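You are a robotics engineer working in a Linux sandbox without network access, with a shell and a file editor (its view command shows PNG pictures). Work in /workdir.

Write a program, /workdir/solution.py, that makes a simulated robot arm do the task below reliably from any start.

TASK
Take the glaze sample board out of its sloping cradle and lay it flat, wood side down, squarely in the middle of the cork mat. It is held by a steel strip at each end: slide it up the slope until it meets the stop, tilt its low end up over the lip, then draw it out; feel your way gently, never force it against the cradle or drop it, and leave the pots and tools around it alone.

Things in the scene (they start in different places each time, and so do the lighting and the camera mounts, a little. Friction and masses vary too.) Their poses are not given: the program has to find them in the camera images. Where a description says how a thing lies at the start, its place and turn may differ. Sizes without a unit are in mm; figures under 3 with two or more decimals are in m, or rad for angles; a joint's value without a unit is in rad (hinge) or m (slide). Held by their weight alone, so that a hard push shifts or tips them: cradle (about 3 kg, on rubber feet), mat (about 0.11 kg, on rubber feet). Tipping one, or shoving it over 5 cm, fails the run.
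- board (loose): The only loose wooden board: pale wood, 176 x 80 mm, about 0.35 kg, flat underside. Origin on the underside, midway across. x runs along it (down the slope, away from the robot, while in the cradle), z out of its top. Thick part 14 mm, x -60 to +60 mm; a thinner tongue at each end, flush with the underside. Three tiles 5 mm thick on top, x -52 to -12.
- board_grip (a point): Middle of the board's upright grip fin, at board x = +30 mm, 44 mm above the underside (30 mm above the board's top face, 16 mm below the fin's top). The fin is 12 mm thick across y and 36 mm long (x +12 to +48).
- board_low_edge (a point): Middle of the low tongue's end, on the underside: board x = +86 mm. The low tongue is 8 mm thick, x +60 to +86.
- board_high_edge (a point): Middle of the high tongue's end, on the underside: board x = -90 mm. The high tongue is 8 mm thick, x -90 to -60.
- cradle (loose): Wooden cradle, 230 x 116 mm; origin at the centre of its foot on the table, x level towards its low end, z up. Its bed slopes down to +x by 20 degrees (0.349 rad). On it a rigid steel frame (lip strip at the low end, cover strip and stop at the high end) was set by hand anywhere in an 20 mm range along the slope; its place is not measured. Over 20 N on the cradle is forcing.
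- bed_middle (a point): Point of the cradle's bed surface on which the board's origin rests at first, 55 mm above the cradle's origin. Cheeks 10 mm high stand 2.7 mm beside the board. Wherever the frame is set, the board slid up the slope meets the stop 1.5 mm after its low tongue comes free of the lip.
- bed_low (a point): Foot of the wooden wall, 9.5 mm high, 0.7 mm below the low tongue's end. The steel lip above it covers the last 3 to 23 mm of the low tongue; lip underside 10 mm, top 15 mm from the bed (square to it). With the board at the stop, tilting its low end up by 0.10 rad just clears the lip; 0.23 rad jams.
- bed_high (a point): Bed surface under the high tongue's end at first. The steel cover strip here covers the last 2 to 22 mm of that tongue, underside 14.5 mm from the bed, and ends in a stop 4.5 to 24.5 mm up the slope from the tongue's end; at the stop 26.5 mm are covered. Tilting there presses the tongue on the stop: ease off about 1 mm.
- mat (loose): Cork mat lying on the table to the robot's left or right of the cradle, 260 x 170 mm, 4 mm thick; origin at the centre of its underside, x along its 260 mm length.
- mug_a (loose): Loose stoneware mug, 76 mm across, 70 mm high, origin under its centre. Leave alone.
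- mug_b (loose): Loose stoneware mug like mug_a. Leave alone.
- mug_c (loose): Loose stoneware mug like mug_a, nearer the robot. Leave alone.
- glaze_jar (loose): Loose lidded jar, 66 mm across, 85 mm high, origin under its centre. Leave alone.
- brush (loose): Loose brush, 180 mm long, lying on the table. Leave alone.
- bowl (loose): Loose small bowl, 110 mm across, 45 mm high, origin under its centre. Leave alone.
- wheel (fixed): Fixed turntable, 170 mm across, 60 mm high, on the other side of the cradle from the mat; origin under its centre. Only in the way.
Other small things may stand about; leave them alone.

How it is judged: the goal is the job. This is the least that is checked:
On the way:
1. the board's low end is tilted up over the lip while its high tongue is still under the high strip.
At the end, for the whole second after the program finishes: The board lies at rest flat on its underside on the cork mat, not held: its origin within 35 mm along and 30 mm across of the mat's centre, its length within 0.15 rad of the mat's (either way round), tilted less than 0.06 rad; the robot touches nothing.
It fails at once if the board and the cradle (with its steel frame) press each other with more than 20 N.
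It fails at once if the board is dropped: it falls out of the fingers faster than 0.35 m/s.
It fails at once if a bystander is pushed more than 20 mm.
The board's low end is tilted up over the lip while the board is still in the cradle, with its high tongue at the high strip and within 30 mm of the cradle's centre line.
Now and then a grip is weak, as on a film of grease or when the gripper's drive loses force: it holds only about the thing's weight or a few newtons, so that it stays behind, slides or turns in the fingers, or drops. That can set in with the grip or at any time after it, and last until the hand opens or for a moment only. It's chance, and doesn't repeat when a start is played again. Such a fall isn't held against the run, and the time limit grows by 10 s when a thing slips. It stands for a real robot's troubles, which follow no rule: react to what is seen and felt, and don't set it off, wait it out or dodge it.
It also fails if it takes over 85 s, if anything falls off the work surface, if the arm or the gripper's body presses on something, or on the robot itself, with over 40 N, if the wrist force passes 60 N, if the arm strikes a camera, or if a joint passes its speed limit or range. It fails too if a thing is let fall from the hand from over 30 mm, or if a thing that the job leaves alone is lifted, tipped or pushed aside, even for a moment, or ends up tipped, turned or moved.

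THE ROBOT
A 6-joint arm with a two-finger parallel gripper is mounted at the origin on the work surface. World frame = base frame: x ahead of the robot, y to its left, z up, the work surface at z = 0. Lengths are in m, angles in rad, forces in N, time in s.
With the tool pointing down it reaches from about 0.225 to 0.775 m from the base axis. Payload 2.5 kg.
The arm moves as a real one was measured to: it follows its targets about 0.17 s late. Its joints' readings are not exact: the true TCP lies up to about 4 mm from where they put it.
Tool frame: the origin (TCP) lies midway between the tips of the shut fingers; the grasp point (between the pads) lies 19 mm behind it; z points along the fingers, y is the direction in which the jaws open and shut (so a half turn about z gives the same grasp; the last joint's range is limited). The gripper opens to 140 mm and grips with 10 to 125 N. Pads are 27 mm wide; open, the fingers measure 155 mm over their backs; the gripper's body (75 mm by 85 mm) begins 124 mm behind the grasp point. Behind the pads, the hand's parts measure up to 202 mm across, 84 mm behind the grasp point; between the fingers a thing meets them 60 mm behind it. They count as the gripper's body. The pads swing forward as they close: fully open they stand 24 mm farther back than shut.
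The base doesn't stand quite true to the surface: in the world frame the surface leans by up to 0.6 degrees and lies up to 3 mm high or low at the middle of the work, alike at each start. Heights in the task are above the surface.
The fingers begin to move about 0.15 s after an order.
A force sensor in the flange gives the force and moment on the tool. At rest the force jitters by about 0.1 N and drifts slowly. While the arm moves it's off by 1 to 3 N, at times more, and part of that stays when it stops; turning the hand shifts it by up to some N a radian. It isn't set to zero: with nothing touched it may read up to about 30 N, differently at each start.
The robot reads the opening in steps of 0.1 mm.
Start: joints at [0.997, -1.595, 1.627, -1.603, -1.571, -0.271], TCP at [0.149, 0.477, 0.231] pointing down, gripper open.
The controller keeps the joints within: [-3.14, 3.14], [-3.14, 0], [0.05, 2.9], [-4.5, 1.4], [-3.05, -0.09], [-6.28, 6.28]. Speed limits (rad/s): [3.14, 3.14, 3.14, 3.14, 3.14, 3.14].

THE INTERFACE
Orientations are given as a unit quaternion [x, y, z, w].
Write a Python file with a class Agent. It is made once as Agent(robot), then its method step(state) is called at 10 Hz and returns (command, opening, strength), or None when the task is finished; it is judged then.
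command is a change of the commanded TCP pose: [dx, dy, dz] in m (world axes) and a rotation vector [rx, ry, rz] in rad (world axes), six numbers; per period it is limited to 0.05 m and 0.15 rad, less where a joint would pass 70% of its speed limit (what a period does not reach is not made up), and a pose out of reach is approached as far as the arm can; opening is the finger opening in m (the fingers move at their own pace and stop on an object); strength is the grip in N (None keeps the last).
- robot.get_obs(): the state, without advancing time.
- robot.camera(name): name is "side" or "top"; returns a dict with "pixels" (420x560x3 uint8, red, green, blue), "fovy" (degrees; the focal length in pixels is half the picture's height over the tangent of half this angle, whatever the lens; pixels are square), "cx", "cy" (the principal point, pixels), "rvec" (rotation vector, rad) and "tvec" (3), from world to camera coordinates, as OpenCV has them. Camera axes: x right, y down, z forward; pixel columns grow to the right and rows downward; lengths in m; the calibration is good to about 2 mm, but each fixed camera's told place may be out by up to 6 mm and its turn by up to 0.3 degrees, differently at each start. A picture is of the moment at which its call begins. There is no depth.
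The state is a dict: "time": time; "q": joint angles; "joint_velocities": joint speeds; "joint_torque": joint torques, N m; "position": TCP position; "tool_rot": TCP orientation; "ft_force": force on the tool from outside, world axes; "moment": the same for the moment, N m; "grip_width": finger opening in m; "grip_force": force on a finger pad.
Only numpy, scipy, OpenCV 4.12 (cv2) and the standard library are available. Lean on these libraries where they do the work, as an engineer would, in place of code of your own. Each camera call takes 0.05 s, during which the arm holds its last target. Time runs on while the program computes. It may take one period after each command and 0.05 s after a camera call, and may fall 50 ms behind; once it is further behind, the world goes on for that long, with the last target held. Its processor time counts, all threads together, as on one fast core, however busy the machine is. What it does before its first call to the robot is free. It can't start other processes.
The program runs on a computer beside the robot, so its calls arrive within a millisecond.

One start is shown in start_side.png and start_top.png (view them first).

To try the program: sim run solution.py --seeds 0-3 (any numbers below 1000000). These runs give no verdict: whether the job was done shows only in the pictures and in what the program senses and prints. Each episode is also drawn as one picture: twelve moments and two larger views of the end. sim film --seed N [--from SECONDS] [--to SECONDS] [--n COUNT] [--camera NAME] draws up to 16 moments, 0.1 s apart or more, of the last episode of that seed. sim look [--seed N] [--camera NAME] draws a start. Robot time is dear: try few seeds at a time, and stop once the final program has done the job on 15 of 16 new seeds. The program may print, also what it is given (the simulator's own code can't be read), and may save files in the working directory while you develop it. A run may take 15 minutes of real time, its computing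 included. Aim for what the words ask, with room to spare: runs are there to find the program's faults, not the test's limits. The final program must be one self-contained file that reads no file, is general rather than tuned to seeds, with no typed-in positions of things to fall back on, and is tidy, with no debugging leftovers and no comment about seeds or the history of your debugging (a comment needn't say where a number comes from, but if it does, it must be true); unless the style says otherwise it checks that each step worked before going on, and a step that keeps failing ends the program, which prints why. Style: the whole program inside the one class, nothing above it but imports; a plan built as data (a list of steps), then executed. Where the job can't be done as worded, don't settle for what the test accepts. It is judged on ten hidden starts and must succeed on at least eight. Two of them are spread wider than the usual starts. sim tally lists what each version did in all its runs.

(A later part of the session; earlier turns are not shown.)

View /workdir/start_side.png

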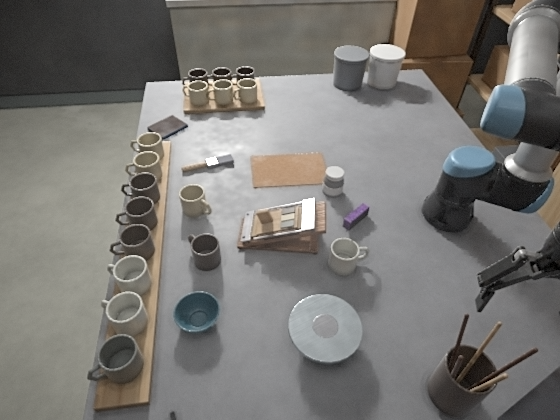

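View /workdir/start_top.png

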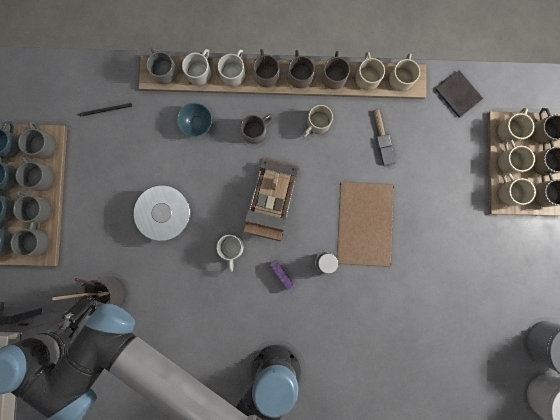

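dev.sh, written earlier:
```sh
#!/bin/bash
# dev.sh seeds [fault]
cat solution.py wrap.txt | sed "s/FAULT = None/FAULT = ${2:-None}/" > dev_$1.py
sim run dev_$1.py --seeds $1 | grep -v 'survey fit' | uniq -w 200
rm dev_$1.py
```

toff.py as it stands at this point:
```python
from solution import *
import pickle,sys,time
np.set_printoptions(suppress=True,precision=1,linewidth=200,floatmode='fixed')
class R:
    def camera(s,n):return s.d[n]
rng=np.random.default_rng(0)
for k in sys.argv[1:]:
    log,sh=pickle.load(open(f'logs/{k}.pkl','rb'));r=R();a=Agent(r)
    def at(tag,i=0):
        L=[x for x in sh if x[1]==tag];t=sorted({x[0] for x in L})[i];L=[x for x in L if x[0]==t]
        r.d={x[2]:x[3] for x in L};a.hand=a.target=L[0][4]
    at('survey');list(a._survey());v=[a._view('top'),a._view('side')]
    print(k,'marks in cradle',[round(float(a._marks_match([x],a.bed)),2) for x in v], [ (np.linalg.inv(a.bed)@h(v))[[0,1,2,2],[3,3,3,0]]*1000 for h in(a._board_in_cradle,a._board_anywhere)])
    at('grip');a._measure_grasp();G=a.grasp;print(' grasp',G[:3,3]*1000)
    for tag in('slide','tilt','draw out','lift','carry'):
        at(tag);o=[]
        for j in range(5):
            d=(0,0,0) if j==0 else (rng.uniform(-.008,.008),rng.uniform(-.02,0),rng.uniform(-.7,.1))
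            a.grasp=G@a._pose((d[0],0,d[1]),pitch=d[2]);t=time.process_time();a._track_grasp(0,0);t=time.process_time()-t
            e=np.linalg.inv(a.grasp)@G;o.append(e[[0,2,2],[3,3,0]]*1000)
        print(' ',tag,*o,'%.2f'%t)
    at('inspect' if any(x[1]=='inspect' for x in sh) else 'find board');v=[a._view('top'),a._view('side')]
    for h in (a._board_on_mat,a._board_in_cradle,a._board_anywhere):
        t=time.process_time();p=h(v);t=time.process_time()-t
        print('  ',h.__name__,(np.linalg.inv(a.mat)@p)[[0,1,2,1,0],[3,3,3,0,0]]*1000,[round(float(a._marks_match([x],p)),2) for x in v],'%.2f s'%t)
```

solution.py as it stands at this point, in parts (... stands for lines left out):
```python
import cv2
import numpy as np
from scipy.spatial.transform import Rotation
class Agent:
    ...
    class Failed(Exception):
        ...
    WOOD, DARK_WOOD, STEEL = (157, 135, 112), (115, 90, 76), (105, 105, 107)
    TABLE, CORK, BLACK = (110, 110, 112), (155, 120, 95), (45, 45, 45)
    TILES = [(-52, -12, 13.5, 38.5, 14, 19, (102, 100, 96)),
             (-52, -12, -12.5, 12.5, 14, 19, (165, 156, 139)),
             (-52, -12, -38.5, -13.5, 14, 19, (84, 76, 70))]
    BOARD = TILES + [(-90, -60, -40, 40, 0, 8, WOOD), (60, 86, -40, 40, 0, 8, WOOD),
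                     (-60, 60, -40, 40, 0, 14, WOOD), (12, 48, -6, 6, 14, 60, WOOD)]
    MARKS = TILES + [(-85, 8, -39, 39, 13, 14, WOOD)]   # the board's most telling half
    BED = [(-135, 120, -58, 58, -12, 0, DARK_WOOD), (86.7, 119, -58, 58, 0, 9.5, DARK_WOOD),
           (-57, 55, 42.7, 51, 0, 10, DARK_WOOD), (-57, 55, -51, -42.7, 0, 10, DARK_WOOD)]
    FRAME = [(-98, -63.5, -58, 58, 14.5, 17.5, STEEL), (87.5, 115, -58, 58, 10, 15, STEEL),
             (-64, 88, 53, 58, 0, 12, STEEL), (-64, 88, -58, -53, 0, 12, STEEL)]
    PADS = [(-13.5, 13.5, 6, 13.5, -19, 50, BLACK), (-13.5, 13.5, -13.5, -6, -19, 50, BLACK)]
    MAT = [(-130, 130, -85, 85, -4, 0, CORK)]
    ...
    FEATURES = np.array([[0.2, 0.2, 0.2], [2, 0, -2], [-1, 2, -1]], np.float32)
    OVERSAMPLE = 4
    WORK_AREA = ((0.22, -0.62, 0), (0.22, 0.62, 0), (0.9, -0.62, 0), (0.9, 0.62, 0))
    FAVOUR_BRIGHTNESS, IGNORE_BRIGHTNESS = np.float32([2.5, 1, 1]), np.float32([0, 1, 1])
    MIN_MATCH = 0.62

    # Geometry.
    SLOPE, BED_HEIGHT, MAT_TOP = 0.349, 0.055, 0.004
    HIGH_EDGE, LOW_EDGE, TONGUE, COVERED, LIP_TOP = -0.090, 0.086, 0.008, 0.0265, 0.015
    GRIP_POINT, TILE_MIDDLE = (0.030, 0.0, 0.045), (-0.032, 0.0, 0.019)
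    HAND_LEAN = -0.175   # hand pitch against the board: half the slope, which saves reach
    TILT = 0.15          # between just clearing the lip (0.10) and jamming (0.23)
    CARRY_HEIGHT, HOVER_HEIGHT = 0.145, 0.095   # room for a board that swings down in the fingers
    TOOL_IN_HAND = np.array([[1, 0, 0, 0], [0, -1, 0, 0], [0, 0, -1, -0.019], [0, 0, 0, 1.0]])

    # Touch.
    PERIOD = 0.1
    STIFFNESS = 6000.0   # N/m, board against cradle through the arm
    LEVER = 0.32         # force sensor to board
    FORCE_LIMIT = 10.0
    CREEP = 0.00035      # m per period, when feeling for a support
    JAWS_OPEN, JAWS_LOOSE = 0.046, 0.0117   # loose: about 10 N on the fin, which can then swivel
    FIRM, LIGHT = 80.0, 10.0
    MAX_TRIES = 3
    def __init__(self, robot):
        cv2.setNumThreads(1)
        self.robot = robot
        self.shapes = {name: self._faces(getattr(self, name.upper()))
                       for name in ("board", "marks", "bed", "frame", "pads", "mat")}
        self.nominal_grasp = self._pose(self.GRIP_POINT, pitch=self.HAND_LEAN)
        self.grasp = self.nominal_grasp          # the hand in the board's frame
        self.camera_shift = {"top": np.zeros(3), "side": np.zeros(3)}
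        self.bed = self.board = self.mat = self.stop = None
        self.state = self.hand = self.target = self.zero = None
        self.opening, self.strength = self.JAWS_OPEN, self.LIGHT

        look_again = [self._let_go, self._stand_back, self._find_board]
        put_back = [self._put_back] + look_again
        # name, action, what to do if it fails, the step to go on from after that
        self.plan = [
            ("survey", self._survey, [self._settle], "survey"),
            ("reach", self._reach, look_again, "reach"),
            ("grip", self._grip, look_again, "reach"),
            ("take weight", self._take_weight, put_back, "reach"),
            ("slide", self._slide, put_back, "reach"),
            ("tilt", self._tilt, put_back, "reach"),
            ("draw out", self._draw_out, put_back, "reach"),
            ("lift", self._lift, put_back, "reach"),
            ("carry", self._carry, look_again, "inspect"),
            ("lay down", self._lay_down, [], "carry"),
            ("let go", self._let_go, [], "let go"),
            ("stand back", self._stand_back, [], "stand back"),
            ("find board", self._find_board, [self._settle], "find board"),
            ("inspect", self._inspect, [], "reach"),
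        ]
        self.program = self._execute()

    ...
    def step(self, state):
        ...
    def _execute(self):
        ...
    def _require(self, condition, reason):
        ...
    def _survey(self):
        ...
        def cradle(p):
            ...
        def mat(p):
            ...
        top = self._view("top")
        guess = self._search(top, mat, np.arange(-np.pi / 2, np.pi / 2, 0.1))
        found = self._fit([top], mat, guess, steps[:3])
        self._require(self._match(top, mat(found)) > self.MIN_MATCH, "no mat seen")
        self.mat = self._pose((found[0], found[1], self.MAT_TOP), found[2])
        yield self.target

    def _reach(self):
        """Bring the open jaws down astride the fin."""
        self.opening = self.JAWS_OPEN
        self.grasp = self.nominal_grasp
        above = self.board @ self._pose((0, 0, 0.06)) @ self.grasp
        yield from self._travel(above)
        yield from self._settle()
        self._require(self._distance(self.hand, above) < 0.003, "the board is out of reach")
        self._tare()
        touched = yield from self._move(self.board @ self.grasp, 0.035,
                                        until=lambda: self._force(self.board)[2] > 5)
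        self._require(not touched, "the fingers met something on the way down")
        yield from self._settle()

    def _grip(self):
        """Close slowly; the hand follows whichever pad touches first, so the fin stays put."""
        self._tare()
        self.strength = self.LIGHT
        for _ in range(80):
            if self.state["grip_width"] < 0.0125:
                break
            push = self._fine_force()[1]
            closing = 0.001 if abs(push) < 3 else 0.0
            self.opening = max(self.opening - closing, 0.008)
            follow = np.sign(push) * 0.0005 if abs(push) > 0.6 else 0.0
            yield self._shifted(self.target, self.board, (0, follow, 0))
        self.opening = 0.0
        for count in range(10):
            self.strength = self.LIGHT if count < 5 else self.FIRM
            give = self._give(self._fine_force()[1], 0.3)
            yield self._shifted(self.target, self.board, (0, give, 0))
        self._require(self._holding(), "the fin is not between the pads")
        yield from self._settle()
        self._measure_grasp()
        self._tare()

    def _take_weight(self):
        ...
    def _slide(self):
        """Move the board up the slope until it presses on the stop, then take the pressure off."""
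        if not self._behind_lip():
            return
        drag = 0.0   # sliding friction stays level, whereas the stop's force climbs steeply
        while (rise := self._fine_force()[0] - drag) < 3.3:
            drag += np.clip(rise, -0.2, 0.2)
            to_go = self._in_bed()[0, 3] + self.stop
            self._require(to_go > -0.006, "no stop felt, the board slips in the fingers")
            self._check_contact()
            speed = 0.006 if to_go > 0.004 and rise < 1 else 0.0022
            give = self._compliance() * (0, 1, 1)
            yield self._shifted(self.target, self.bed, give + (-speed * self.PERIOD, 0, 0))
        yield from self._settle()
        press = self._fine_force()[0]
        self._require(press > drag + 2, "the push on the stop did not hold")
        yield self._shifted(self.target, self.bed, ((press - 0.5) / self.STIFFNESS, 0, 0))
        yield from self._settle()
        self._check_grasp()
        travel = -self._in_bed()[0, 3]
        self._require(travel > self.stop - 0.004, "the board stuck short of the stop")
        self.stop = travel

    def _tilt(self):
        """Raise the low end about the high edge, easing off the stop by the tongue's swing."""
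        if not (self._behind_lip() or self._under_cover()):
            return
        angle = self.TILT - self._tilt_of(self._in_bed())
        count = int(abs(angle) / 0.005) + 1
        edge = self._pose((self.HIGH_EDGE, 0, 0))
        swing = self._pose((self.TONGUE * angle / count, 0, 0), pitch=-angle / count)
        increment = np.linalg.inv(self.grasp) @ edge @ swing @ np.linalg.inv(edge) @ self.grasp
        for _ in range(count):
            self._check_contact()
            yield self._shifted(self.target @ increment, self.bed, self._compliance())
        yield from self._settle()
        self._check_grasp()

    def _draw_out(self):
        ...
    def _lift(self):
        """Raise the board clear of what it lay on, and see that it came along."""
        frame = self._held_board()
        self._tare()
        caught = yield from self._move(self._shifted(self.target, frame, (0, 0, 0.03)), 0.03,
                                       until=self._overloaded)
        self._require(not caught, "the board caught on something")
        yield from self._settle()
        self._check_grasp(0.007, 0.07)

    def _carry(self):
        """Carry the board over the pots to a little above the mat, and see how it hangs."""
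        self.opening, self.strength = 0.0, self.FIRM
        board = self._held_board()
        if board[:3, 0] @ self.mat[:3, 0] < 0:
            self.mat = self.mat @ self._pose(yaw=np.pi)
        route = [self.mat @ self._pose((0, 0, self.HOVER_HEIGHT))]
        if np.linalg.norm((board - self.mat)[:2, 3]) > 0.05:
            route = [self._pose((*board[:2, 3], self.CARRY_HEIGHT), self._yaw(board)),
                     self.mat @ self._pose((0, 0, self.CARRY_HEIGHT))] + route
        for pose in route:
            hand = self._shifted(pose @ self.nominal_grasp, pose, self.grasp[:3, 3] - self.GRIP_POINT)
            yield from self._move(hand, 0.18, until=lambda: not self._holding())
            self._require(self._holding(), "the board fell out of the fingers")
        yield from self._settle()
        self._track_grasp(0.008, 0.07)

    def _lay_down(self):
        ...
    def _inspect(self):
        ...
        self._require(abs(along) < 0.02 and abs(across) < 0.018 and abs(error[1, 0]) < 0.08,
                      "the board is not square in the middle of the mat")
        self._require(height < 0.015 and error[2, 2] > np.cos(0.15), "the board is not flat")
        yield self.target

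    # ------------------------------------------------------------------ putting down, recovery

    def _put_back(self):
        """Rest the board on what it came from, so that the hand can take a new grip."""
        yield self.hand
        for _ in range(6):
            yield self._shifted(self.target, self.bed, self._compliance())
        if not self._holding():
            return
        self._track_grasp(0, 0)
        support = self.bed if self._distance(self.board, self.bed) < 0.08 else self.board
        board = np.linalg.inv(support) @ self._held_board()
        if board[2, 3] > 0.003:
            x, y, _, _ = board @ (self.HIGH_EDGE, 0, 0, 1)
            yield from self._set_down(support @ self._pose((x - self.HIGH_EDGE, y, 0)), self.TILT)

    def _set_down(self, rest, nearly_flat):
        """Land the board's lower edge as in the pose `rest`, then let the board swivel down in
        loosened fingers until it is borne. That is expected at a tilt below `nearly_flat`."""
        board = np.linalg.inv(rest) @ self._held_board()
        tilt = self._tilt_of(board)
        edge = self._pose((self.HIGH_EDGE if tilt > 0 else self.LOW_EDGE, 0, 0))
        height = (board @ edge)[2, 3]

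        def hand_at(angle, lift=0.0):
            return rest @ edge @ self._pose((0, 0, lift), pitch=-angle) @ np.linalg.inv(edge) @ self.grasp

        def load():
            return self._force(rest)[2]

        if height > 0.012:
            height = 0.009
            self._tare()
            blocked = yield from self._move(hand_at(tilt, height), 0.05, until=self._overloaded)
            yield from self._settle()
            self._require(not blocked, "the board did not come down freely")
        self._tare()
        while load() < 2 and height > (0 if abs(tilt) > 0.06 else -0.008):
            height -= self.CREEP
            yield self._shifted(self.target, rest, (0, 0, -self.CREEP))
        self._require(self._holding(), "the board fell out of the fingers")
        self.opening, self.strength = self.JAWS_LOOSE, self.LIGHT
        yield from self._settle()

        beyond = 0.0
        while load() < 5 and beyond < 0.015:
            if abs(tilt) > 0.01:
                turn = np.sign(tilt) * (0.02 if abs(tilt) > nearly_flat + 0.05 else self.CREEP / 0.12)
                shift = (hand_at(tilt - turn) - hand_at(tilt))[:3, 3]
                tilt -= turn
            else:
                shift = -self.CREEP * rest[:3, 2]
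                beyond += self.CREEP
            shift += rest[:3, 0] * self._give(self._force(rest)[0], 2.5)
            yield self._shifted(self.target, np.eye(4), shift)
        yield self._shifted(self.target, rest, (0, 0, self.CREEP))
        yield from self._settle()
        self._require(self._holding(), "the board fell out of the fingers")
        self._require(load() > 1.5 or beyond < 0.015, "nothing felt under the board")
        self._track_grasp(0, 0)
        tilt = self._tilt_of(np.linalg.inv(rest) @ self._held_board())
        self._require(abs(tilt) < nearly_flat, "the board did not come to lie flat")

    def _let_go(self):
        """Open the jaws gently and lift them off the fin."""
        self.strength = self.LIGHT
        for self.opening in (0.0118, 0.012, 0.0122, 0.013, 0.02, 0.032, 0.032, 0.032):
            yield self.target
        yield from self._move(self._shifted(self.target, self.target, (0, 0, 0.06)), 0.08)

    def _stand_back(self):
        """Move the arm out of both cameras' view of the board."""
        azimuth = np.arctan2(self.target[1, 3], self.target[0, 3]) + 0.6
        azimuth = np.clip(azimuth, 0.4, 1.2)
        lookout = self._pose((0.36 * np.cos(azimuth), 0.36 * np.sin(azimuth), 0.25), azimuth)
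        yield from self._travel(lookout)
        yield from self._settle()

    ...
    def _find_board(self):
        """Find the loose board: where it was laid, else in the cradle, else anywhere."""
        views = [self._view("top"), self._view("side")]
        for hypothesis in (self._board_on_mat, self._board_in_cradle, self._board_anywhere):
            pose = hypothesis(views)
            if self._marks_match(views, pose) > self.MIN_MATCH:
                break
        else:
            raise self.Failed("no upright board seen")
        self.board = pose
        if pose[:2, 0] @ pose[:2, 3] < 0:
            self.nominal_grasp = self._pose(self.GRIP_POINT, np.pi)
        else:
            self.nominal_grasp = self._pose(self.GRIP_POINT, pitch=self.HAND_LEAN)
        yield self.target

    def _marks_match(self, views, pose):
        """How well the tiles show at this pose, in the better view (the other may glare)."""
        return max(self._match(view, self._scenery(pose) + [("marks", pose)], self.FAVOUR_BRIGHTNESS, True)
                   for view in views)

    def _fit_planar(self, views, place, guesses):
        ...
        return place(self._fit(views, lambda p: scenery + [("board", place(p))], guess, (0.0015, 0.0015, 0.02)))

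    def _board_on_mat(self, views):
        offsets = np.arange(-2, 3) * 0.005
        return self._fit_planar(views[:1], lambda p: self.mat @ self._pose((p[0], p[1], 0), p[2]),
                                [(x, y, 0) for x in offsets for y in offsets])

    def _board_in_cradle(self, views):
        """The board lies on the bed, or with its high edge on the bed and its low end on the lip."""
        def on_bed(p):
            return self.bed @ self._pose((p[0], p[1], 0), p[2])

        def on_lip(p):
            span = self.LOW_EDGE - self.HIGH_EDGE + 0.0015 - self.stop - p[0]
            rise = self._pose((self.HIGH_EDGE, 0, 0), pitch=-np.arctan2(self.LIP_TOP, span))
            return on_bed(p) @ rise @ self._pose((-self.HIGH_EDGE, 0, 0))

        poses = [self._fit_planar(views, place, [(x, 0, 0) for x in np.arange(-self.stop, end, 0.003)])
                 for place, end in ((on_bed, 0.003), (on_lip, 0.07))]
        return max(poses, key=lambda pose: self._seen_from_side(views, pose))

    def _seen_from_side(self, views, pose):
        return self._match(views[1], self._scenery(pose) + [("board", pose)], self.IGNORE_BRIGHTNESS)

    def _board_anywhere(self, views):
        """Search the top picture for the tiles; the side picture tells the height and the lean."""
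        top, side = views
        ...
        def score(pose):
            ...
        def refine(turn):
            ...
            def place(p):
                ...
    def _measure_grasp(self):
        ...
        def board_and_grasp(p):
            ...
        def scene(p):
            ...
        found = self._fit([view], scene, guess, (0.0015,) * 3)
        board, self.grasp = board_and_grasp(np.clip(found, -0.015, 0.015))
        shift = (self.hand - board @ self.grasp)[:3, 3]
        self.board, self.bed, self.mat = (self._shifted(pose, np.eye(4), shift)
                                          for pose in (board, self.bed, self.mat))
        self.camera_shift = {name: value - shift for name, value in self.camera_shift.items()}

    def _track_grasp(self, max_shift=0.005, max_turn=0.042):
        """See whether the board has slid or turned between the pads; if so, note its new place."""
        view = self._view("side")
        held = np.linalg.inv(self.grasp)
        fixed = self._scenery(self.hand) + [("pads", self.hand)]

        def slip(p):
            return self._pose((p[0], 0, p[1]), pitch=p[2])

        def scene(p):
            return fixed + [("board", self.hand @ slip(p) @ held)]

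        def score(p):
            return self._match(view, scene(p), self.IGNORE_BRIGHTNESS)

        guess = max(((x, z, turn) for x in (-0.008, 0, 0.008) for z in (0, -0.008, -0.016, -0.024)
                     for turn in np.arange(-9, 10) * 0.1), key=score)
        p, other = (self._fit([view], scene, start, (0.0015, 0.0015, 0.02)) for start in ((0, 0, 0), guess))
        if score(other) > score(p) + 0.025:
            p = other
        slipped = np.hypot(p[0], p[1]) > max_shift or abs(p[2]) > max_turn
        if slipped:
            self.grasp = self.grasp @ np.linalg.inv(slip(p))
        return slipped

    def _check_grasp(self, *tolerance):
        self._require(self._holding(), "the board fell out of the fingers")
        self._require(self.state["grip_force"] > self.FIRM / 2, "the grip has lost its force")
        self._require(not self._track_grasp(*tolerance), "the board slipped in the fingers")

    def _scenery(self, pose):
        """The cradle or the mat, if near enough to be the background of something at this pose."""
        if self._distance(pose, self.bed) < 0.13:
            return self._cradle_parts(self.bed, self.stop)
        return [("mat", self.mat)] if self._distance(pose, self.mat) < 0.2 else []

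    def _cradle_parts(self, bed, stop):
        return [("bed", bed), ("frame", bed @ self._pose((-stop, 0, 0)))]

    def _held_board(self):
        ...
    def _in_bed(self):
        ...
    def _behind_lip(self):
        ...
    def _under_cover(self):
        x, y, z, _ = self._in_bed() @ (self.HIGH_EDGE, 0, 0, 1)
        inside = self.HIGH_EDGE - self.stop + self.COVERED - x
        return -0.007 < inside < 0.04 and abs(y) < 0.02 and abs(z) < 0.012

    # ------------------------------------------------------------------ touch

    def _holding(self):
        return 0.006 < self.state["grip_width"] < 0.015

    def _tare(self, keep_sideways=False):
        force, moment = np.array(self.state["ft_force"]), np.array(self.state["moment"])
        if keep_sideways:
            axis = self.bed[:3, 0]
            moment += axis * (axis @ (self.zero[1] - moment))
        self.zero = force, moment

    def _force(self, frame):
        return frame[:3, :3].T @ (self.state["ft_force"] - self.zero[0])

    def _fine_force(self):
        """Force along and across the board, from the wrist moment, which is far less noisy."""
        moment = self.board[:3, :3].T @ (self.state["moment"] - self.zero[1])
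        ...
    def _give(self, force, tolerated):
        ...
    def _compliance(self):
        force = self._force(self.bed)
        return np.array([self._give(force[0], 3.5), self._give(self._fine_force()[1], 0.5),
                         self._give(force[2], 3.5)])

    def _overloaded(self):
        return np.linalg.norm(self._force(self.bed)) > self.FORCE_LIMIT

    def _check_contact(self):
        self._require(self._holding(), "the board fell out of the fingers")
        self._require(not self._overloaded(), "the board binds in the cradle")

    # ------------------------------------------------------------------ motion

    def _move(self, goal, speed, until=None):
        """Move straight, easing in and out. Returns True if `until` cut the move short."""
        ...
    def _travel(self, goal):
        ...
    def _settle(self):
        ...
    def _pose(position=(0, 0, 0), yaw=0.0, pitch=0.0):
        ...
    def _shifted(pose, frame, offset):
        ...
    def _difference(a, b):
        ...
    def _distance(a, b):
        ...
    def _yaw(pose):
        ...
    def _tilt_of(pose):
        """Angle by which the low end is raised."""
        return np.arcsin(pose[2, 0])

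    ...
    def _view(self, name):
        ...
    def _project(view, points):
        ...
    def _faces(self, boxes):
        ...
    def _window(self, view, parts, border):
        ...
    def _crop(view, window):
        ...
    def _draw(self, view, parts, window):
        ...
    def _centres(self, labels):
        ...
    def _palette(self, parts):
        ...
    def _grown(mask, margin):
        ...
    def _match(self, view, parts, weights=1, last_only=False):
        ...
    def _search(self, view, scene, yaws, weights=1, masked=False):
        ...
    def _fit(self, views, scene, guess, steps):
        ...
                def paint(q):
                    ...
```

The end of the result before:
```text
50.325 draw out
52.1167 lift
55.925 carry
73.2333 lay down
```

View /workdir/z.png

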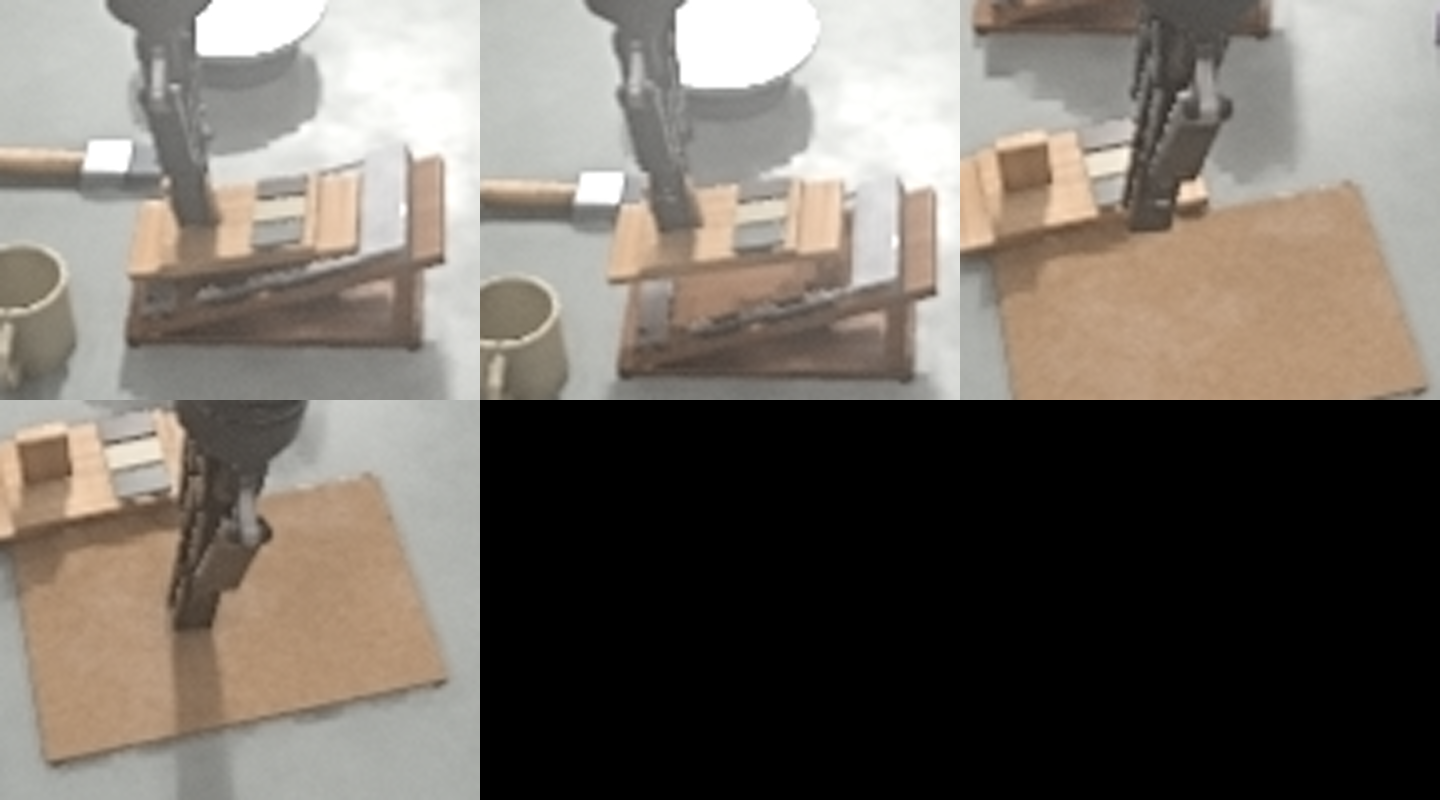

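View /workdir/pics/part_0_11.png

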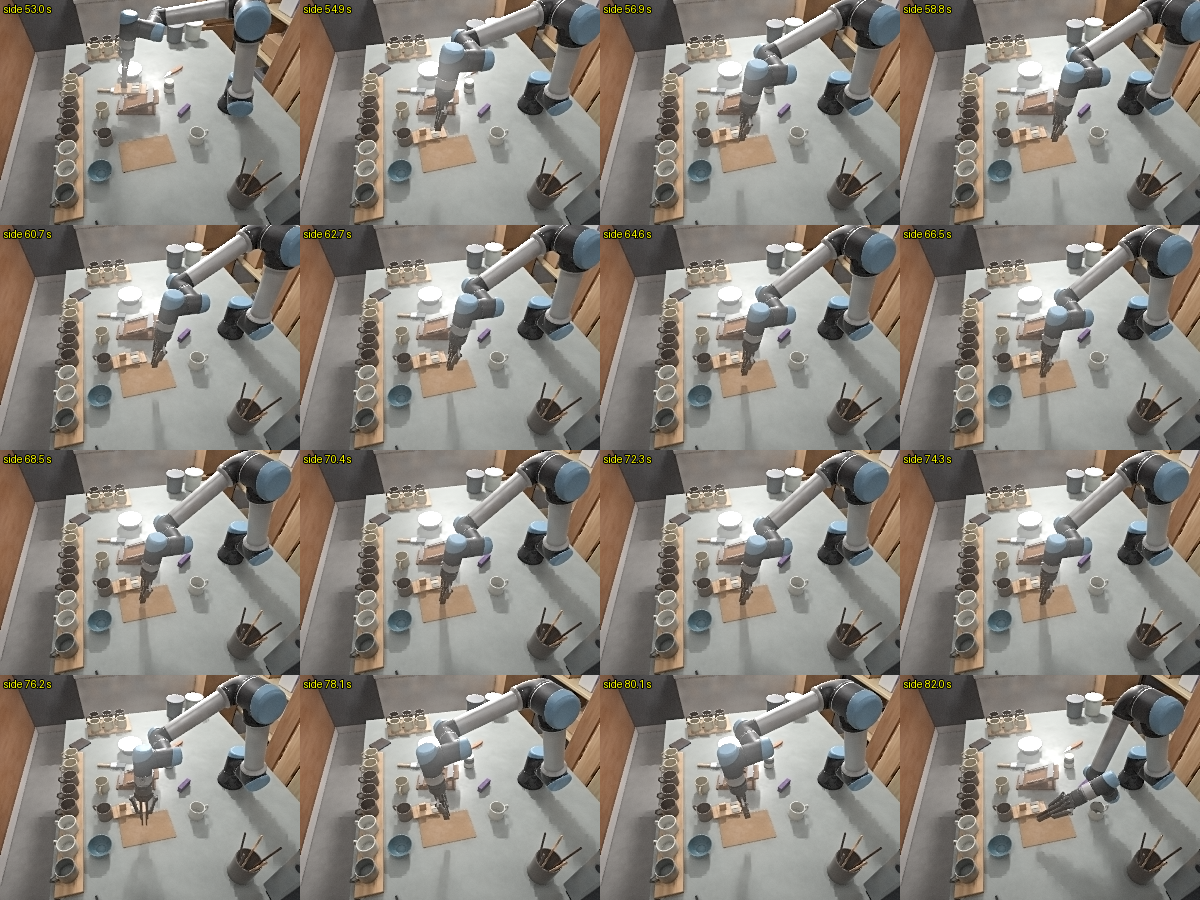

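```bash
cd /workdir; cat > tscore.py <<'E'
from solution import *
import pickle,sys,glob
np.set_printoptions(suppress=True,precision=2,linewidth=200,floatmode='fixed')
class R:
    def camera(s,n):return s.d[n]
for k in (7251,1041,2692,1650,257,2888,2178,4525,247,2784,3235):
    log,sh=pickle.load(open(f'logs/{k}.pkl','rb'));r=R();a=Agent(r)
    for t in sorted({x[0] for x in sh}):
        L=[x for x in sh if x[0]==t];r.d={x[2]:x[3] for x in L};a.hand=a.target=L[0][4];tag=L[0][1]
        if tag=='survey':list(a._survey())
        elif tag=='_find_board':list(a._find_board())
        elif tag=='grip':a._measure_grasp()
        elif tag in('slide','tilt','draw out','lift','carry','lay down'):
            view=a._view('side');held=np.linalg.inv(a.grasp);fixed=a._scenery(a.hand)+[('pads',a.hand)]
            sc=lambda p,n='board':fixed+[(n,a.hand@a._pose((p[0],0,p[1]),pitch=p[2])@held)]
            ms=lambda p:[a._match(view,sc(p),a.IGNORE_BRIGHTNESS),a._match(view,sc(p,'marks'),a.IGNORE_BRIGHTNESS,True),a._match(view,sc(p,'marks'),a.FAVOUR_BRIGHTNESS,True),a._match(view,sc(p),a.IGNORE_BRIGHTNESS,True)]
            p=a._fit([view],sc,(0,0,0),(.0015,.0015,.02))
            G=[(x,z,u) for x in(-.008,0,.008) for z in(0,-.008,-.016,-.024) for u in np.arange(-9,10)*.1 if abs(u)>.25]
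            M=np.array([ms(g) for g in G])
            print(k,tag[:5].ljust(5),(p*1000).round().astype(int),np.array(ms(p)),M.max(0),'%.2f %.2f'%(np.mean(ms(p)[:2]),M[:,:2].mean(1).max()))
E
OMP_NUM_THREADS=1 python3 tscore.py
```

```text
7251 slide [-1 -1 10] [0.74 0.73 0.69 0.61] [0.72 0.64 0.51 0.66] 0.73 0.68
7251 tilt  [ -1  -1 -12] [0.70 0.77 0.63 0.60] [0.68 0.71 0.43 0.63] 0.73 0.64
7251 draw  [-1 -2  8] [0.73 0.84 0.73 0.62] [0.66 0.70 0.50 0.55] 0.78 0.65
7251 lift  [ -1   1 -13] [0.77 0.83 0.75 0.68] [0.69 0.70 0.50 0.55] 0.80 0.68
7251 carry [ -1   0 -12] [0.87 0.86 0.72 0.82] [0.83 0.78 0.68 0.77] 0.86 0.81
7251 lay d [-2 -2 -2] [0.72 0.85 0.69 0.78] [0.72 0.87 0.68 0.77] 0.79 0.79
1041 slide [  0   0 -16] [0.76 0.80 0.78 0.74] [0.75 0.74 0.61 0.82] 0.78 0.74
1041 tilt  [  0  -1 -12] [0.74 0.80 0.80 0.69] [0.70 0.75 0.64 0.67] 0.77 0.71
1041 draw  [ 0 -1 -2] [0.77 0.87 0.84 0.72] [0.70 0.75 0.67 0.60] 0.82 0.69
1041 lift  [ 0  0 -9] [0.80 0.85 0.83 0.77] [0.69 0.71 0.68 0.58] 0.83 0.70
1041 carry [-2  0 -7] [0.87 0.77 0.71 0.69] [0.83 0.52 0.53 0.56] 0.82 0.68
1041 lay d [-1 -5 47] [0.85 0.79 0.73 0.77] [0.83 0.80 0.64 0.76] 0.82 0.81
2692 slide [-1 -1  9] [0.67 0.75 0.51 0.68] [0.68 0.65 0.31 0.80] 0.71 0.66
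2692 tilt  [-1 -3 23] [0.70 0.77 0.62 0.69] [0.65 0.72 0.48 0.66] 0.73 0.68
2692 draw  [-1 -2 -8] [0.75 0.85 0.70 0.70] [0.68 0.71 0.53 0.58] 0.80 0.67
2692 lift  [-1  0 -7] [0.73 0.85 0.70 0.70] [0.66 0.80 0.57 0.51] 0.79 0.71
2692 carry [-4  0 -1] [0.84 0.78 0.70 0.62] [0.81 0.56 0.50 0.57] 0.81 0.69
2692 lay d [-4 -2  8] [0.80 0.78 0.65 0.68] [0.80 0.76 0.53 0.69] 0.79 0.78
1650 slide [ 0 -1 -1] [0.72 0.79 0.69 0.75] [0.69 0.75 0.53 0.82] 0.76 0.72
1650 tilt  [ 0 -4  5] [0.70 0.79 0.27 0.71] [0.67 0.76 0.26 0.77] 0.75 0.68
1650 draw  [ 0 -4  8] [0.74 0.84 0.42 0.76] [0.67 0.74 0.30 0.68] 0.79 0.69
1650 lift  [ 0 -3  5] [0.75 0.82 0.40 0.77] [0.65 0.72 0.28 0.64] 0.79 0.68
1650 carry [-1 -6 -5] [0.85 0.88 0.75 0.85] [0.83 0.80 0.70 0.78] 0.86 0.81
1650 lay d [-2 -8  6] [0.68 0.85 0.69 0.81] [0.68 0.86 0.68 0.81] 0.76 0.77
257 slide [ 0 -1 12] [0.76 0.79 0.62 0.71] [0.74 0.75 0.48 0.77] 0.78 0.74
257 tilt  [ 0 -3 13] [0.74 0.78 0.63 0.67] [0.70 0.77 0.51 0.64] 0.76 0.73
257 draw  [ 1 -3  2] [0.76 0.85 0.63 0.70] [0.69 0.75 0.49 0.57] 0.80 0.71
257 lift  [  1  -1 -10] [0.78 0.83 0.64 0.73] [0.70 0.71 0.49 0.57] 0.80 0.69
257 carry [ -3   1 -10] [0.79 0.79 0.75 0.60] [0.76 0.58 0.49 0.59] 0.79 0.67
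257 lay d [-3  0  6] [0.74 0.84 0.76 0.66] [0.76 0.82 0.64 0.66] 0.79 0.78
2888 slide [ 0 -2 21] [0.77 0.79 0.74 0.70] [0.76 0.74 0.63 0.79] 0.78 0.75
2888 tilt  [  2 -21 148] [0.79 0.78 0.76 0.71] [0.77 0.72 0.53 0.70] 0.78 0.74
2888 slide [ 0 -1 23] [0.77 0.79 0.74 0.71] [0.76 0.75 0.62 0.75] 0.78 0.76
2888 tilt  [ 1 -2  3] [0.75 0.80 0.76 0.70] [0.72 0.73 0.60 0.66] 0.77 0.68
2888 draw  [ 1 -2 16] [0.77 0.87 0.81 0.73] [0.71 0.77 0.66 0.64] 0.82 0.70
2888 lift  [ 0 -1  0] [0.80 0.85 0.78 0.78] [0.70 0.72 0.63 0.63] 0.83 0.71
2888 carry [ 2  2 -6] [0.87 0.86 0.76 0.85] [0.84 0.78 0.68 0.78] 0.86 0.81
2888 lay d [ 2 -1 28] [0.75 0.84 0.73 0.84] [0.75 0.84 0.69 0.83] 0.80 0.79
2178 slide [-1 -1 26] [0.76 0.79 0.65 0.61] [0.74 0.73 0.50 0.65] 0.77 0.73
2178 tilt  [-1 -1 10] [0.71 0.75 0.09 0.61] [0.69 0.72 0.28 0.61] 0.73 0.68
2178 draw  [  1 -11  49] [0.76 0.85 0.50 0.62] [0.66 0.82 0.43 0.58] 0.80 0.74
2178 lift  [-1 -1  5] [0.72 0.83 0.47 0.66] [0.64 0.74 0.31 0.54] 0.78 0.67
2178 carry [ 0 -1 -9] [0.86 0.89 0.82 0.85] [0.84 0.81 0.73 0.79] 0.88 0.82
2178 lay d [-1 -4 13] [0.67 0.88 0.80 0.84] [0.70 0.88 0.77 0.83] 0.78 0.78
4525 slide [-1  0 -4] [0.74 0.77 0.73 0.64] [0.73 0.66 0.53 0.70] 0.76 0.69
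4525 tilt  [ -1  -1 -15] [0.71 0.78 0.69 0.64] [0.69 0.72 0.51 0.67] 0.74 0.64
4525 draw  [ 0 -2  3] [0.74 0.85 0.76 0.65] [0.68 0.73 0.60 0.56] 0.79 0.69
4525 lift  [ 0  0 -5] [0.78 0.83 0.74 0.71] [0.68 0.70 0.55 0.61] 0.81 0.69
4525 carry [   8   24 -155] [ 0.71 -0.05  0.17  0.21] [0.74 0.22 0.31 0.35] 0.33 0.47
4525 lay d [ -5 -25  63] [ 0.51 -0.15 -0.09 -0.27] [0.64 0.35 0.37 0.36] 0.18 0.49
247 slide [-1 -1 -4] [0.74 0.79 0.72 0.74] [0.73 0.72 0.62 0.84] 0.76 0.73
247 tilt  [  0  -2 -15] [0.73 0.78 0.64 0.75] [0.69 0.73 0.50 0.69] 0.75 0.69
247 draw  [ 1 -2 -7] [0.76 0.86 0.73 0.77] [0.68 0.73 0.57 0.71] 0.81 0.69
247 lift  [ 0 -1 -8] [0.79 0.84 0.71 0.80] [0.69 0.72 0.56 0.63] 0.81 0.70
247 carry [-1 -1 -6] [0.86 0.82 0.40 0.80] [0.81 0.68 0.32 0.74] 0.84 0.75
2784 slide [-1  0 -9] [0.75 0.79 0.76 0.72] [0.72 0.74 0.60 0.77] 0.77 0.73
2784 tilt  [ -1  -1 -13] [0.73 0.80 0.68 0.72] [0.69 0.76 0.50 0.73] 0.76 0.69
2784 draw  [  0  -1 -12] [0.77 0.86 0.75 0.76] [0.70 0.74 0.59 0.66] 0.82 0.67
2784 lift  [ -1   0 -15] [0.76 0.86 0.73 0.76] [0.67 0.76 0.57 0.62] 0.81 0.71
2784 carry [-3  4 -4] [0.83 0.74 0.43 0.72] [0.77 0.58 0.33 0.64] 0.79 0.67
3235 slide [ 0 -1 18] [0.76 0.79 0.74 0.74] [0.75 0.74 0.62 0.80] 0.78 0.75
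3235 tilt  [-1 -3 18] [0.75 0.78 0.62 0.74] [0.70 0.75 0.47 0.77] 0.76 0.72
3235 draw  [ 0 -2 -2] [0.77 0.86 0.72 0.76] [0.70 0.77 0.55 0.69] 0.82 0.69
3235 lift  [ -1   0 -13] [0.78 0.85 0.74 0.80] [0.71 0.74 0.52 0.62] 0.82 0.72
3235 carry [ 1  0 -8] [0.86 0.86 0.76 0.84] [0.84 0.79 0.68 0.80] 0.86 0.81
```

```bash
cd /workdir; cat > ed.py <<'E'
import re
s=open('solution.py').read()
def rep(a,b):
    global s
    assert s.count(a)==1,a
    s=s.replace(a,b)
def meth(name,new):
    global s
    m=re.search(r'    def %s\(.*?(?=\n    (def |@|# ---))'%name,s,re.S);assert m,name
    s=s[:m.start()]+new.strip('\n')+'\n'+s[m.end():]
def save(): open('solution.py','w').write(s)
E
python3 - <<'E'
import ed
from ed import rep,meth
rep('''        look_again = [self._let_go, self._stand_back, self._find_board]
        put_back = [self._put_back] + look_again
''','''        look_again = [self._let_go, self._stand_back, self._find_board]
        open_again = [self._let_go, self._confirm_board]
        put_back = [self._put_back] + open_again
''')
rep('("grip", self._grip, look_again, "reach")','("grip", self._grip, open_again, "reach")')
rep("CARRY_HEIGHT, HOVER_HEIGHT = 0.145, 0.095","CARRY_HEIGHT, HOVER_HEIGHT = 0.165, 0.095")
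meth('_reach','''
    def _reach(self):
        """Bring the open jaws astride the fin, from above unless they are astride it already."""
        self.grasp = self.nominal_grasp
        goal = self.board @ self.grasp
        offset = (np.linalg.inv(goal) @ self.target)[:3, 3]
        if np.linalg.norm(offset) > 0.04 or abs(offset[1]) > 0.004:
            self.opening = self.JAWS_OPEN
            above = self.board @ self._pose((0, 0, 0.06)) @ self.grasp
            yield from self._travel(above)
            yield from self._settle()
            self._require(self._distance(self.hand, above) < 0.003, "the board is out of reach")
        self._tare()
        touched = yield from self._move(goal, 0.035, until=lambda: self._force(self.board)[2] > 5)
        self._require(not touched, "the fingers met something on the way down")
        yield from self._settle()
''')
rep('''        self._require(self._holding(), "the fin is not between the pads")
        yield from self._settle()
''','''        yield from self._settle()
        self._require(self._holding(), "the fin is not between the pads")
        self._check_grip()
''')
rep('''until=self._overloaded)
        self._require(not caught, "the board caught on something")
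''','''until=lambda: self._overloaded() or not self._firm())
        self._check_grip()
        self._require(not stopped, "the board caught on something")
''')
rep("caught = yield from self._move(self._shifted(self.target, frame, (0, 0, 0.03)), 0.03,\n                                       until","stopped = yield from self._move(self._shifted(self.target, frame, (0, 0, 0.03)), 0.03,\n                                        until")
meth('_put_back','''
    def _put_back(self):
        """Rest the board on what it came from, so that the hand can take a new grip."""
        yield self.hand
        for _ in range(5):
            yield self._shifted(self.target, self.bed, self._compliance())
        if not self._holding():
            return
        in_cradle = self._distance(self.board, self.bed) < 0.08
        support = self.bed if in_cradle else self.board

        def point(x):
            return np.linalg.inv(support) @ self._held_board() @ (x, 0, 0, 1)

        raised = point(0)[2] > 0.003
        self._track_grasp()
        if raised:
            x, y, _, _ = point(self.HIGH_EDGE)
            yield from self._set_down(support @ self._pose((x - self.HIGH_EDGE, y, 0)), self.TILT)
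        x, y, _, _ = point(self.HIGH_EDGE)
        place = (x - self.HIGH_EDGE, y, 0)
        on_lip = in_cradle and (place[0] > 0.007 or point(self.LOW_EDGE)[2] > 0.6 * self.LIP_TOP)
        self.board = self._on_lip(place) if on_lip else support @ self._pose(place)
''')
rep('''        def hand_at(angle, lift=0.0):
            return rest @ edge @ self._pose((0, 0, lift), pitch=-angle) @ np.linalg.inv(edge) @ self.grasp
''','''        def board_at(angle, lift=0.0):
            return rest @ edge @ self._pose((0, 0, lift), pitch=-angle) @ np.linalg.inv(edge)
''')
rep("self._move(hand_at(tilt, height), 0.05, until=self._overloaded)","self._move(board_at(tilt, height) @ self.grasp, 0.05, until=self._overloaded)")
rep("(hand_at(tilt - turn) - hand_at(tilt))[:3, 3]","((board_at(tilt - turn) - board_at(tilt)) @ self.grasp)[:3, 3]")
rep("while load() < 5 and beyond < 0.015:","while load() < 5 and beyond < 0.01 and self._holding():")
rep('''        self._require(load() > 1.5 or beyond < 0.015, "nothing felt under the board")
        self._track_grasp(0, 0)
''','''        self._require(load() > 1.5 or beyond < 0.01, "nothing felt under the board")
        self.grasp = np.linalg.inv(board_at(tilt)) @ self.target
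        self._track_grasp(0.012, 0.06)
''')
meth('_let_go','''
    def _let_go(self):
        """Open the jaws, gently at first."""
        self.strength = self.LIGHT
        for opening in (0.0118, 0.012, 0.0122, 0.013, 0.02, 0.028, 0.028, 0.028):
            self.opening = max(opening, self.opening)
            yield self.target
''')
rep('''        """Move the arm out of both cameras' view of the board."""
''','''        """Lift the jaws off the fin and move the arm out of both cameras' view of the board."""
        yield from self._move(self._shifted(self.target, self.target, (0, 0, 0.06)), 0.08)
''')
rep('''    def _marks_match(self''','''    def _confirm_board(self):
        """If the released board is not where it is believed to be, go and look for it."""
        if self._tiles_seen(self._view("side"), self.board) < self.MIN_MATCH:
            yield from self._stand_back()
            yield from self._find_board()

    def _tiles_seen(self, view, pose):
        """How well the patch of tiles stands out from the wood at this pose, even in glare."""
        return self._match(view, self._scenery(pose) + [("marks", pose)], self.IGNORE_BRIGHTNESS, True)

    def _marks_match(self''')
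meth('_board_in_cradle','''
    def _board_in_cradle(self, views):
        poses = [self._fit_planar(views, place, [(x, 0, 0) for x in np.arange(-self.stop, end, 0.003)])
                 for place, end in ((self._on_bed, 0.003), (self._on_lip, 0.07))]
        return max(poses, key=lambda pose: self._seen_from_side(views, pose))

    def _on_bed(self, p):
        return self.bed @ self._pose((p[0], p[1], 0), p[2])

    def _on_lip(self, p):
        """Pose of the board with its high edge on the bed and its low end on top of the lip."""
        span = self.LOW_EDGE - self.HIGH_EDGE - self.stop - p[0]
        rise = self._pose((self.HIGH_EDGE, 0, 0), pitch=-np.arctan2(self.LIP_TOP, span))
        return self._on_bed(p) @ rise @ self._pose((-self.HIGH_EDGE, 0, 0))
''')
meth('_track_grasp','''
    def _track_grasp(self, max_shift=0.005, max_turn=0.042):
        """True if the board is seen where the hand should hold it. If it is seen to have slid or
        turned between the pads, its new place in the hand is noted."""
        view = self._view("side")
        held = np.linalg.inv(self.grasp)
        fixed = self._scenery(self.hand) + [("pads", self.hand)]

        def slip(p):
            return self._pose((p[0], 0, p[1]), pitch=p[2])

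        def board(p):
            return self.hand @ slip(p) @ held

        def refine(p):
            return self._fit([view], lambda q: fixed + [("board", board(q))], p, (0.0015, 0.0015, 0.02))

        def seen(p):
            return self._tiles_seen(view, board(p)) > self.MIN_MATCH

        def score(p):
            return (self._match(view, fixed + [("board", board(p))], self.IGNORE_BRIGHTNESS)
                    + self._tiles_seen(view, board(p)) / 2 + self._marks_match([view], board(p)) / 2)

        p = refine((0, 0, 0))
        if seen(p) and np.hypot(p[0], p[1]) < max_shift and abs(p[2]) < max_turn:
            return True
        guess = max(((x, z, turn) for x in (-0.008, 0, 0.008) for z in (0, -0.008, -0.016, -0.024)
                     for turn in np.arange(-9, 6) * 0.1), key=score)
        p = max(p, refine(guess), key=score)
        if seen(p):
            self.grasp = self.grasp @ np.linalg.inv(slip(p))
        return False
''')
meth('_check_grasp','''
    def _check_grasp(self, *tolerance):
        self._check_grip()
        self._require(self._track_grasp(*tolerance), "the board slipped in the fingers")
''')
meth('_holding','''
    def _holding(self):
        return 0.006 < self.state["grip_width"] < 0.015 and self.state["grip_force"] > 0.3

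    def _firm(self):
        return self.state["grip_force"] > self.FIRM / 2

    def _check_grip(self):
        self._require(self._holding(), "the board fell out of the fingers")
        self._require(self._firm(), "the grip has lost its force")
''')
rep('''    def _check_contact(self):
        self._require(self._holding(), "the board fell out of the fingers")
''','''    def _check_contact(self):
        self._check_grip()
''')
rep("return np.arcsin(pose[2, 0])","return np.arctan2(pose[2, 0], pose[2, 2])")
ed.save()
w=open('wrap.txt').read()
w=w.replace("st['time']<s.weak+.5: st=","st['time']<s.weak+.5 and st['grip_force']>.3: st=")
w=w.replace("if r[1]>0.0125: s.weak=-1","s.nz=s.nz+1 if st['grip_force']<.3 else 0\n                if r[1]>0.0125 or s.nz>2: s.weak=-1").replace("s.weak=None\n","s.weak=None; s.nz=0\n")
open('wrap.txt','w').write(w)
E
sed -i 's/a._track_grasp(0,0)/a._track_grasp()/' toff.py;  OMP_NUM_THREADS=1 python3 toff.py 1650 2692 1041 | grep -v _board
./dev.sh 12 "('slide',0.3,99,0.01205)" > o1 & ./dev.sh 13 "('tilt',2.0,99,0.0120)" >o2 & ./dev.sh 14 "('lift',0.4,99,0.0119)" >o3 & ./dev.sh 15 "('carry',1.8,99,0.01175)" > o4; wait; cat o1 o2 o3 o4
```

```text
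1650 marks in cradle [0.81, 0.73] [array([ 0.0, -0.2, -0.0, -0.0]), array([ 0.4, -0.3, -0.3, 11.9])]
 grasp [32.6  0.0 45.0]
  slide [ 0.0  0.0 -0.0] [-0.1 -1.4 -3.2] [-0.1 -1.3 -0.7] [-0.2 -1.2  2.4] [-0.1 -1.4 -4.7] 0.43
  tilt [ 0.0  0.0 -0.0] [ 0.1 -4.0 -7.3] [ 0.1 -3.9 -7.5] [-0.0 -3.9 -5.7] [-0.1 -3.7 -4.6] 0.41
  draw out [ 0.0  0.0 -0.0] [ 0.2 -3.9 -8.0] [ 0.3 -3.7 -6.4] [ 0.3 -3.9 -8.8] [ 0.4 -3.8 -8.3] 0.40
  lift [ 0.0  0.0 -0.0] [-0.1 -3.0 -4.8] [  0.1  -3.6 -16.8] [-0.1 -3.1 -5.2] [-0.1 -3.0 -5.9] 0.42
  carry [-1.4 -5.8  3.2] [-1.4 -5.8  2.8] [-1.5 -5.7  4.1] [-1.4 -5.7  2.6] [-1.4 -5.8  1.8] 0.46
2692 marks in cradle [0.69, 0.47] [array([ 0.2, -0.2, -0.0, -0.0]), array([ -0.9,   0.6,   0.8, -23.5])]
 grasp [30.6  0.0 45.0]
  slide [ 0.0  0.0 -0.0] [-0.7 -0.6 -9.4] [-0.7 -0.6 -9.4] [ -0.6  -0.7 -11.8] [-0.6 -0.6 -9.9] 0.36
  tilt [ 0.0  0.0 -0.0] [ -1.4  -3.6 -21.6] [ -1.5  -3.5 -20.4] [ -1.3  -3.5 -24.8] [ -1.3  -3.5 -24.7] 0.29
  draw out [ 0.0  0.0 -0.0] [-0.5 -2.2  7.3] [-0.6 -2.2  9.0] [-0.6 -2.3  7.3] [-0.6 -2.3  7.7] 0.33
  lift [ 0.0  0.0 -0.0] [-1.2 -0.3  9.6] [-1.3 -0.4 11.9] [-1.2 -0.3  8.7] [-1.2 -0.3  9.1] 0.37
  carry [ 0.0  0.0 -0.0] [-4.3 -0.2  0.4] [-4.3 -0.2  0.7] [-4.3 -0.1  2.4] [-4.3 -0.1  1.9] 0.31
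1041 marks in cradle [0.74, 0.74] [array([ 0.2, -0.8,  0.0,  0.0]), array([ 0.3, -0.6,  0.3, 11.5])]
 grasp [32.3  0.0 45.0]
  slide [ 0.0  0.0 -0.0] [-0.2  0.1 18.5] [-0.1 -0.0 10.8] [-0.2  0.1 17.3] [-0.2  0.2 19.7] 0.41
  tilt [ 0.0  0.0 -0.0] [-0.3 -0.8 15.9] [-0.5  0.0 20.6] [-0.3 -0.9 15.0] [-0.3 -0.9 15.0] 0.40
  draw out [ 0.0  0.0 -0.0] [ 0.6 -1.5 -0.1] [ 0.5 -1.4  1.9] [ 0.6 -1.6 -0.6] [ 0.4 -1.5  0.3] 0.36
  lift [ 0.0  0.0 -0.0] [-0.5 -0.2 10.3] [-0.4 -0.3  9.5] [-0.4 -0.3  8.6] [-0.4 -0.3  9.1] 0.38
  carry [ 0.0  0.0 -0.0] [-2.0  0.1  8.3] [-2.1  0.0  8.3] [-2.1 -0.0  6.0] [-2.1 -0.0  7.1] 0.30
seed 12: ran (53.18 s, 0.92 s of it while the program computed)
  peaks (forces smoothed over 0.04 s; joint_speed as a share of its limit): {'wrist_N': 7.19, 'joint_speed': 0.22}
  printed:
      12.4 grip fit [1.3, -1.5, 5.0] m 0.75
      FAULT at 13.7833
    14.1 s: 'slide' failed: the board fell out of the fingers
      14.7 _put_back fit [1.3, -3.0, 29.5] m 0.75
      19.5 grip fit [0.9, -0.0, -0.3] m 0.74
      26.5 slide fit [0.6, -0.6, -2.6] m 0.74
      30.1 tilt fit [0.4, -0.6, -13.4] m 0.73
      33.5 draw out fit [1.5, -1.8, 2.5] m 0.77
      35.2 lift fit [0.1, -0.8, -4.9] m 0.79
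      38.7 carry fit [-1.6, -4.9, -8.5] m 0.90
      45.8 lay down fit [-1.7, -15.0, 55.6] m 0.73
      45.8 lay down fit [-1.5, -15.9, 69.6] m 0.73
      51.5 find board fit [2.1, 5.1, 62.9] m 0.86
      found [558. 344.   7.] [1.   0.08 0.  ] ['0.84', '0.76']
    51.9 s: the board lies on the mat
    log 2950 final error mm/mrad [ 2.1  5.1  0.  62.8] stop 22.5
seed 12 drawn, picture: /workdir/pics/film_40_12.png
1 run
seed 13: ran (28.12 s, 1.02 s of it while the program computed)
  peaks (forces smoothed over 0.04 s; joint_speed as a share of its limit): {'wrist_N': 7.3, 'joint_speed': 0.2}
  printed:
      12.6 grip fit [0.3, -1.0, 3.4] m 0.76
      17.1 slide fit [0.2, -0.1, -3.9] m 0.77
      FAULT at 19.2
    19.8 s: 'tilt' failed: the board fell out of the fingers
      20.4 _put_back fit [2.8, -14.5, 70.9] m 0.77
      20.4 _put_back fit [2.9, -16.0, 98.5] m 0.78
    Giving up, cannot recover: nothing felt under the board
    log 1925 final error mm/mrad [  -4.9 -297.8   50.9 -255.4] stop 7.2
seed 13 drawn, picture: /workdir/pics/film_42_13.png
1 run
seed 14: ran (33.86 s, 0.96 s of it while the program computed)
  peaks (forces smoothed over 0.04 s; joint_speed as a share of its limit): {'wrist_N': 7.38, 'joint_speed': 0.21}
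  printed:
      12.6 grip fit [0.5, -0.1, 1.5] m 0.77
      19.0 slide fit [-0.1, 0.1, -3.9] m 0.77
      22.4 tilt fit [-0.4, -1.8, 6.3] m 0.75
      25.9 draw out fit [0.1, -0.7, -4.6] m 0.78
      FAULT at 26.3083
      27.5 lift fit [2.9, -1.7, -262.1] m 0.78
      27.5 lift fit [2.1, -4.1, -285.3] m 0.79
    27.5 s: 'lift' failed: the board slipped in the fingers
      28.5 _put_back fit [0.0, 0.1, 0.7] m 0.79
      32.5 _put_back fit [1.5, -3.5, 26.6] m 0.79
    Giving up, cannot recover: the board did not come to lie flat
    log 3774 final error mm/mrad [ 139.5 -307.5   50.8  366.2] stop 17.3
seed 14 drawn, picture: /workdir/pics/film_41_14.png
1 run
seed 15: stopped at 85.00 s: out of time (85.0 s, 4.59 s of it while the program computed)
  peaks (forces smoothed over 0.04 s; joint_speed as a share of its limit): {'wrist_N': 7.27, 'joint_speed': 0.22}
  printed:
      12.8 grip fit [0.1, -1.1, 0.5] m 0.73
      17.5 slide fit [0.4, 0.2, -15.3] m 0.73
      21.1 tilt fit [0.2, -1.5, -12.9] m 0.72
      24.5 draw out fit [0.5, -2.1, 1.8] m 0.75
      26.2 lift fit [-0.0, -0.5, -13.3] m 0.77
      FAULT at 28.0417
      30.0 carry fit [-0.7, -2.0, -193.5] m 0.68
      30.0 carry fit [3.3, -9.7, -757.0] m 0.86
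      37.1 lay down fit [0.7, -0.6, -105.0] m 0.83
      37.1 lay down fit [0.7, -0.5, -106.4] m 0.83
    37.1 s: 'lay down' failed: the board did not come to lie flat
      38.4 carry fit [0.2, 1.1, -4.6] m 0.86
      51.3 lay down fit [4.3, -12.5, 46.7] m 0.75
      51.3 lay down fit [5.5, -17.0, 107.3] m 0.75
    51.3 s: 'lay down' failed: the board did not come to lie flat
    52.6 s: 'carry' failed: the board fell out of the fingers
      57.3 _find_board fit [-9.6, 1.7, 21.9] m 0.61
      57.3 _find_board fit [1.7, 4.2, -26.7] m 0.73
      57.3 _find_board fit [39.9, 3.5, -78.5] m 0.55
      57.3 _find_board fit [1.6, 2.5, -1.3, 76.1, -141.0, 71.3] m 0.86
      57.3 _find_board fit [-5.2, 2.0, -13.1, -51.2, 248.5, 62.5] m 0.79
      57.3 _find_board fit [589.8, 325.6, 197.2] m 0.86
      found [590. 326.   4.] [ 0.98  0.2  -0.  ] ['0.88', '0.77']
    60.3 s: 'inspect' failed: the board is not square in the middle of the mat
      71.5 grip fit [2.0, 0.2, -3.8] m 0.77
      74.1 lift fit [0.2, -2.3, 15.6] m 0.80
      76.7 carry fit [0.7, 1.2, -12.0] m 0.88
      82.8 lay down fit [0.9, -1.7, 20.0] m 0.76
seed 15 drawn, picture: /workdir/pics/film_43_15.png
1 run
```

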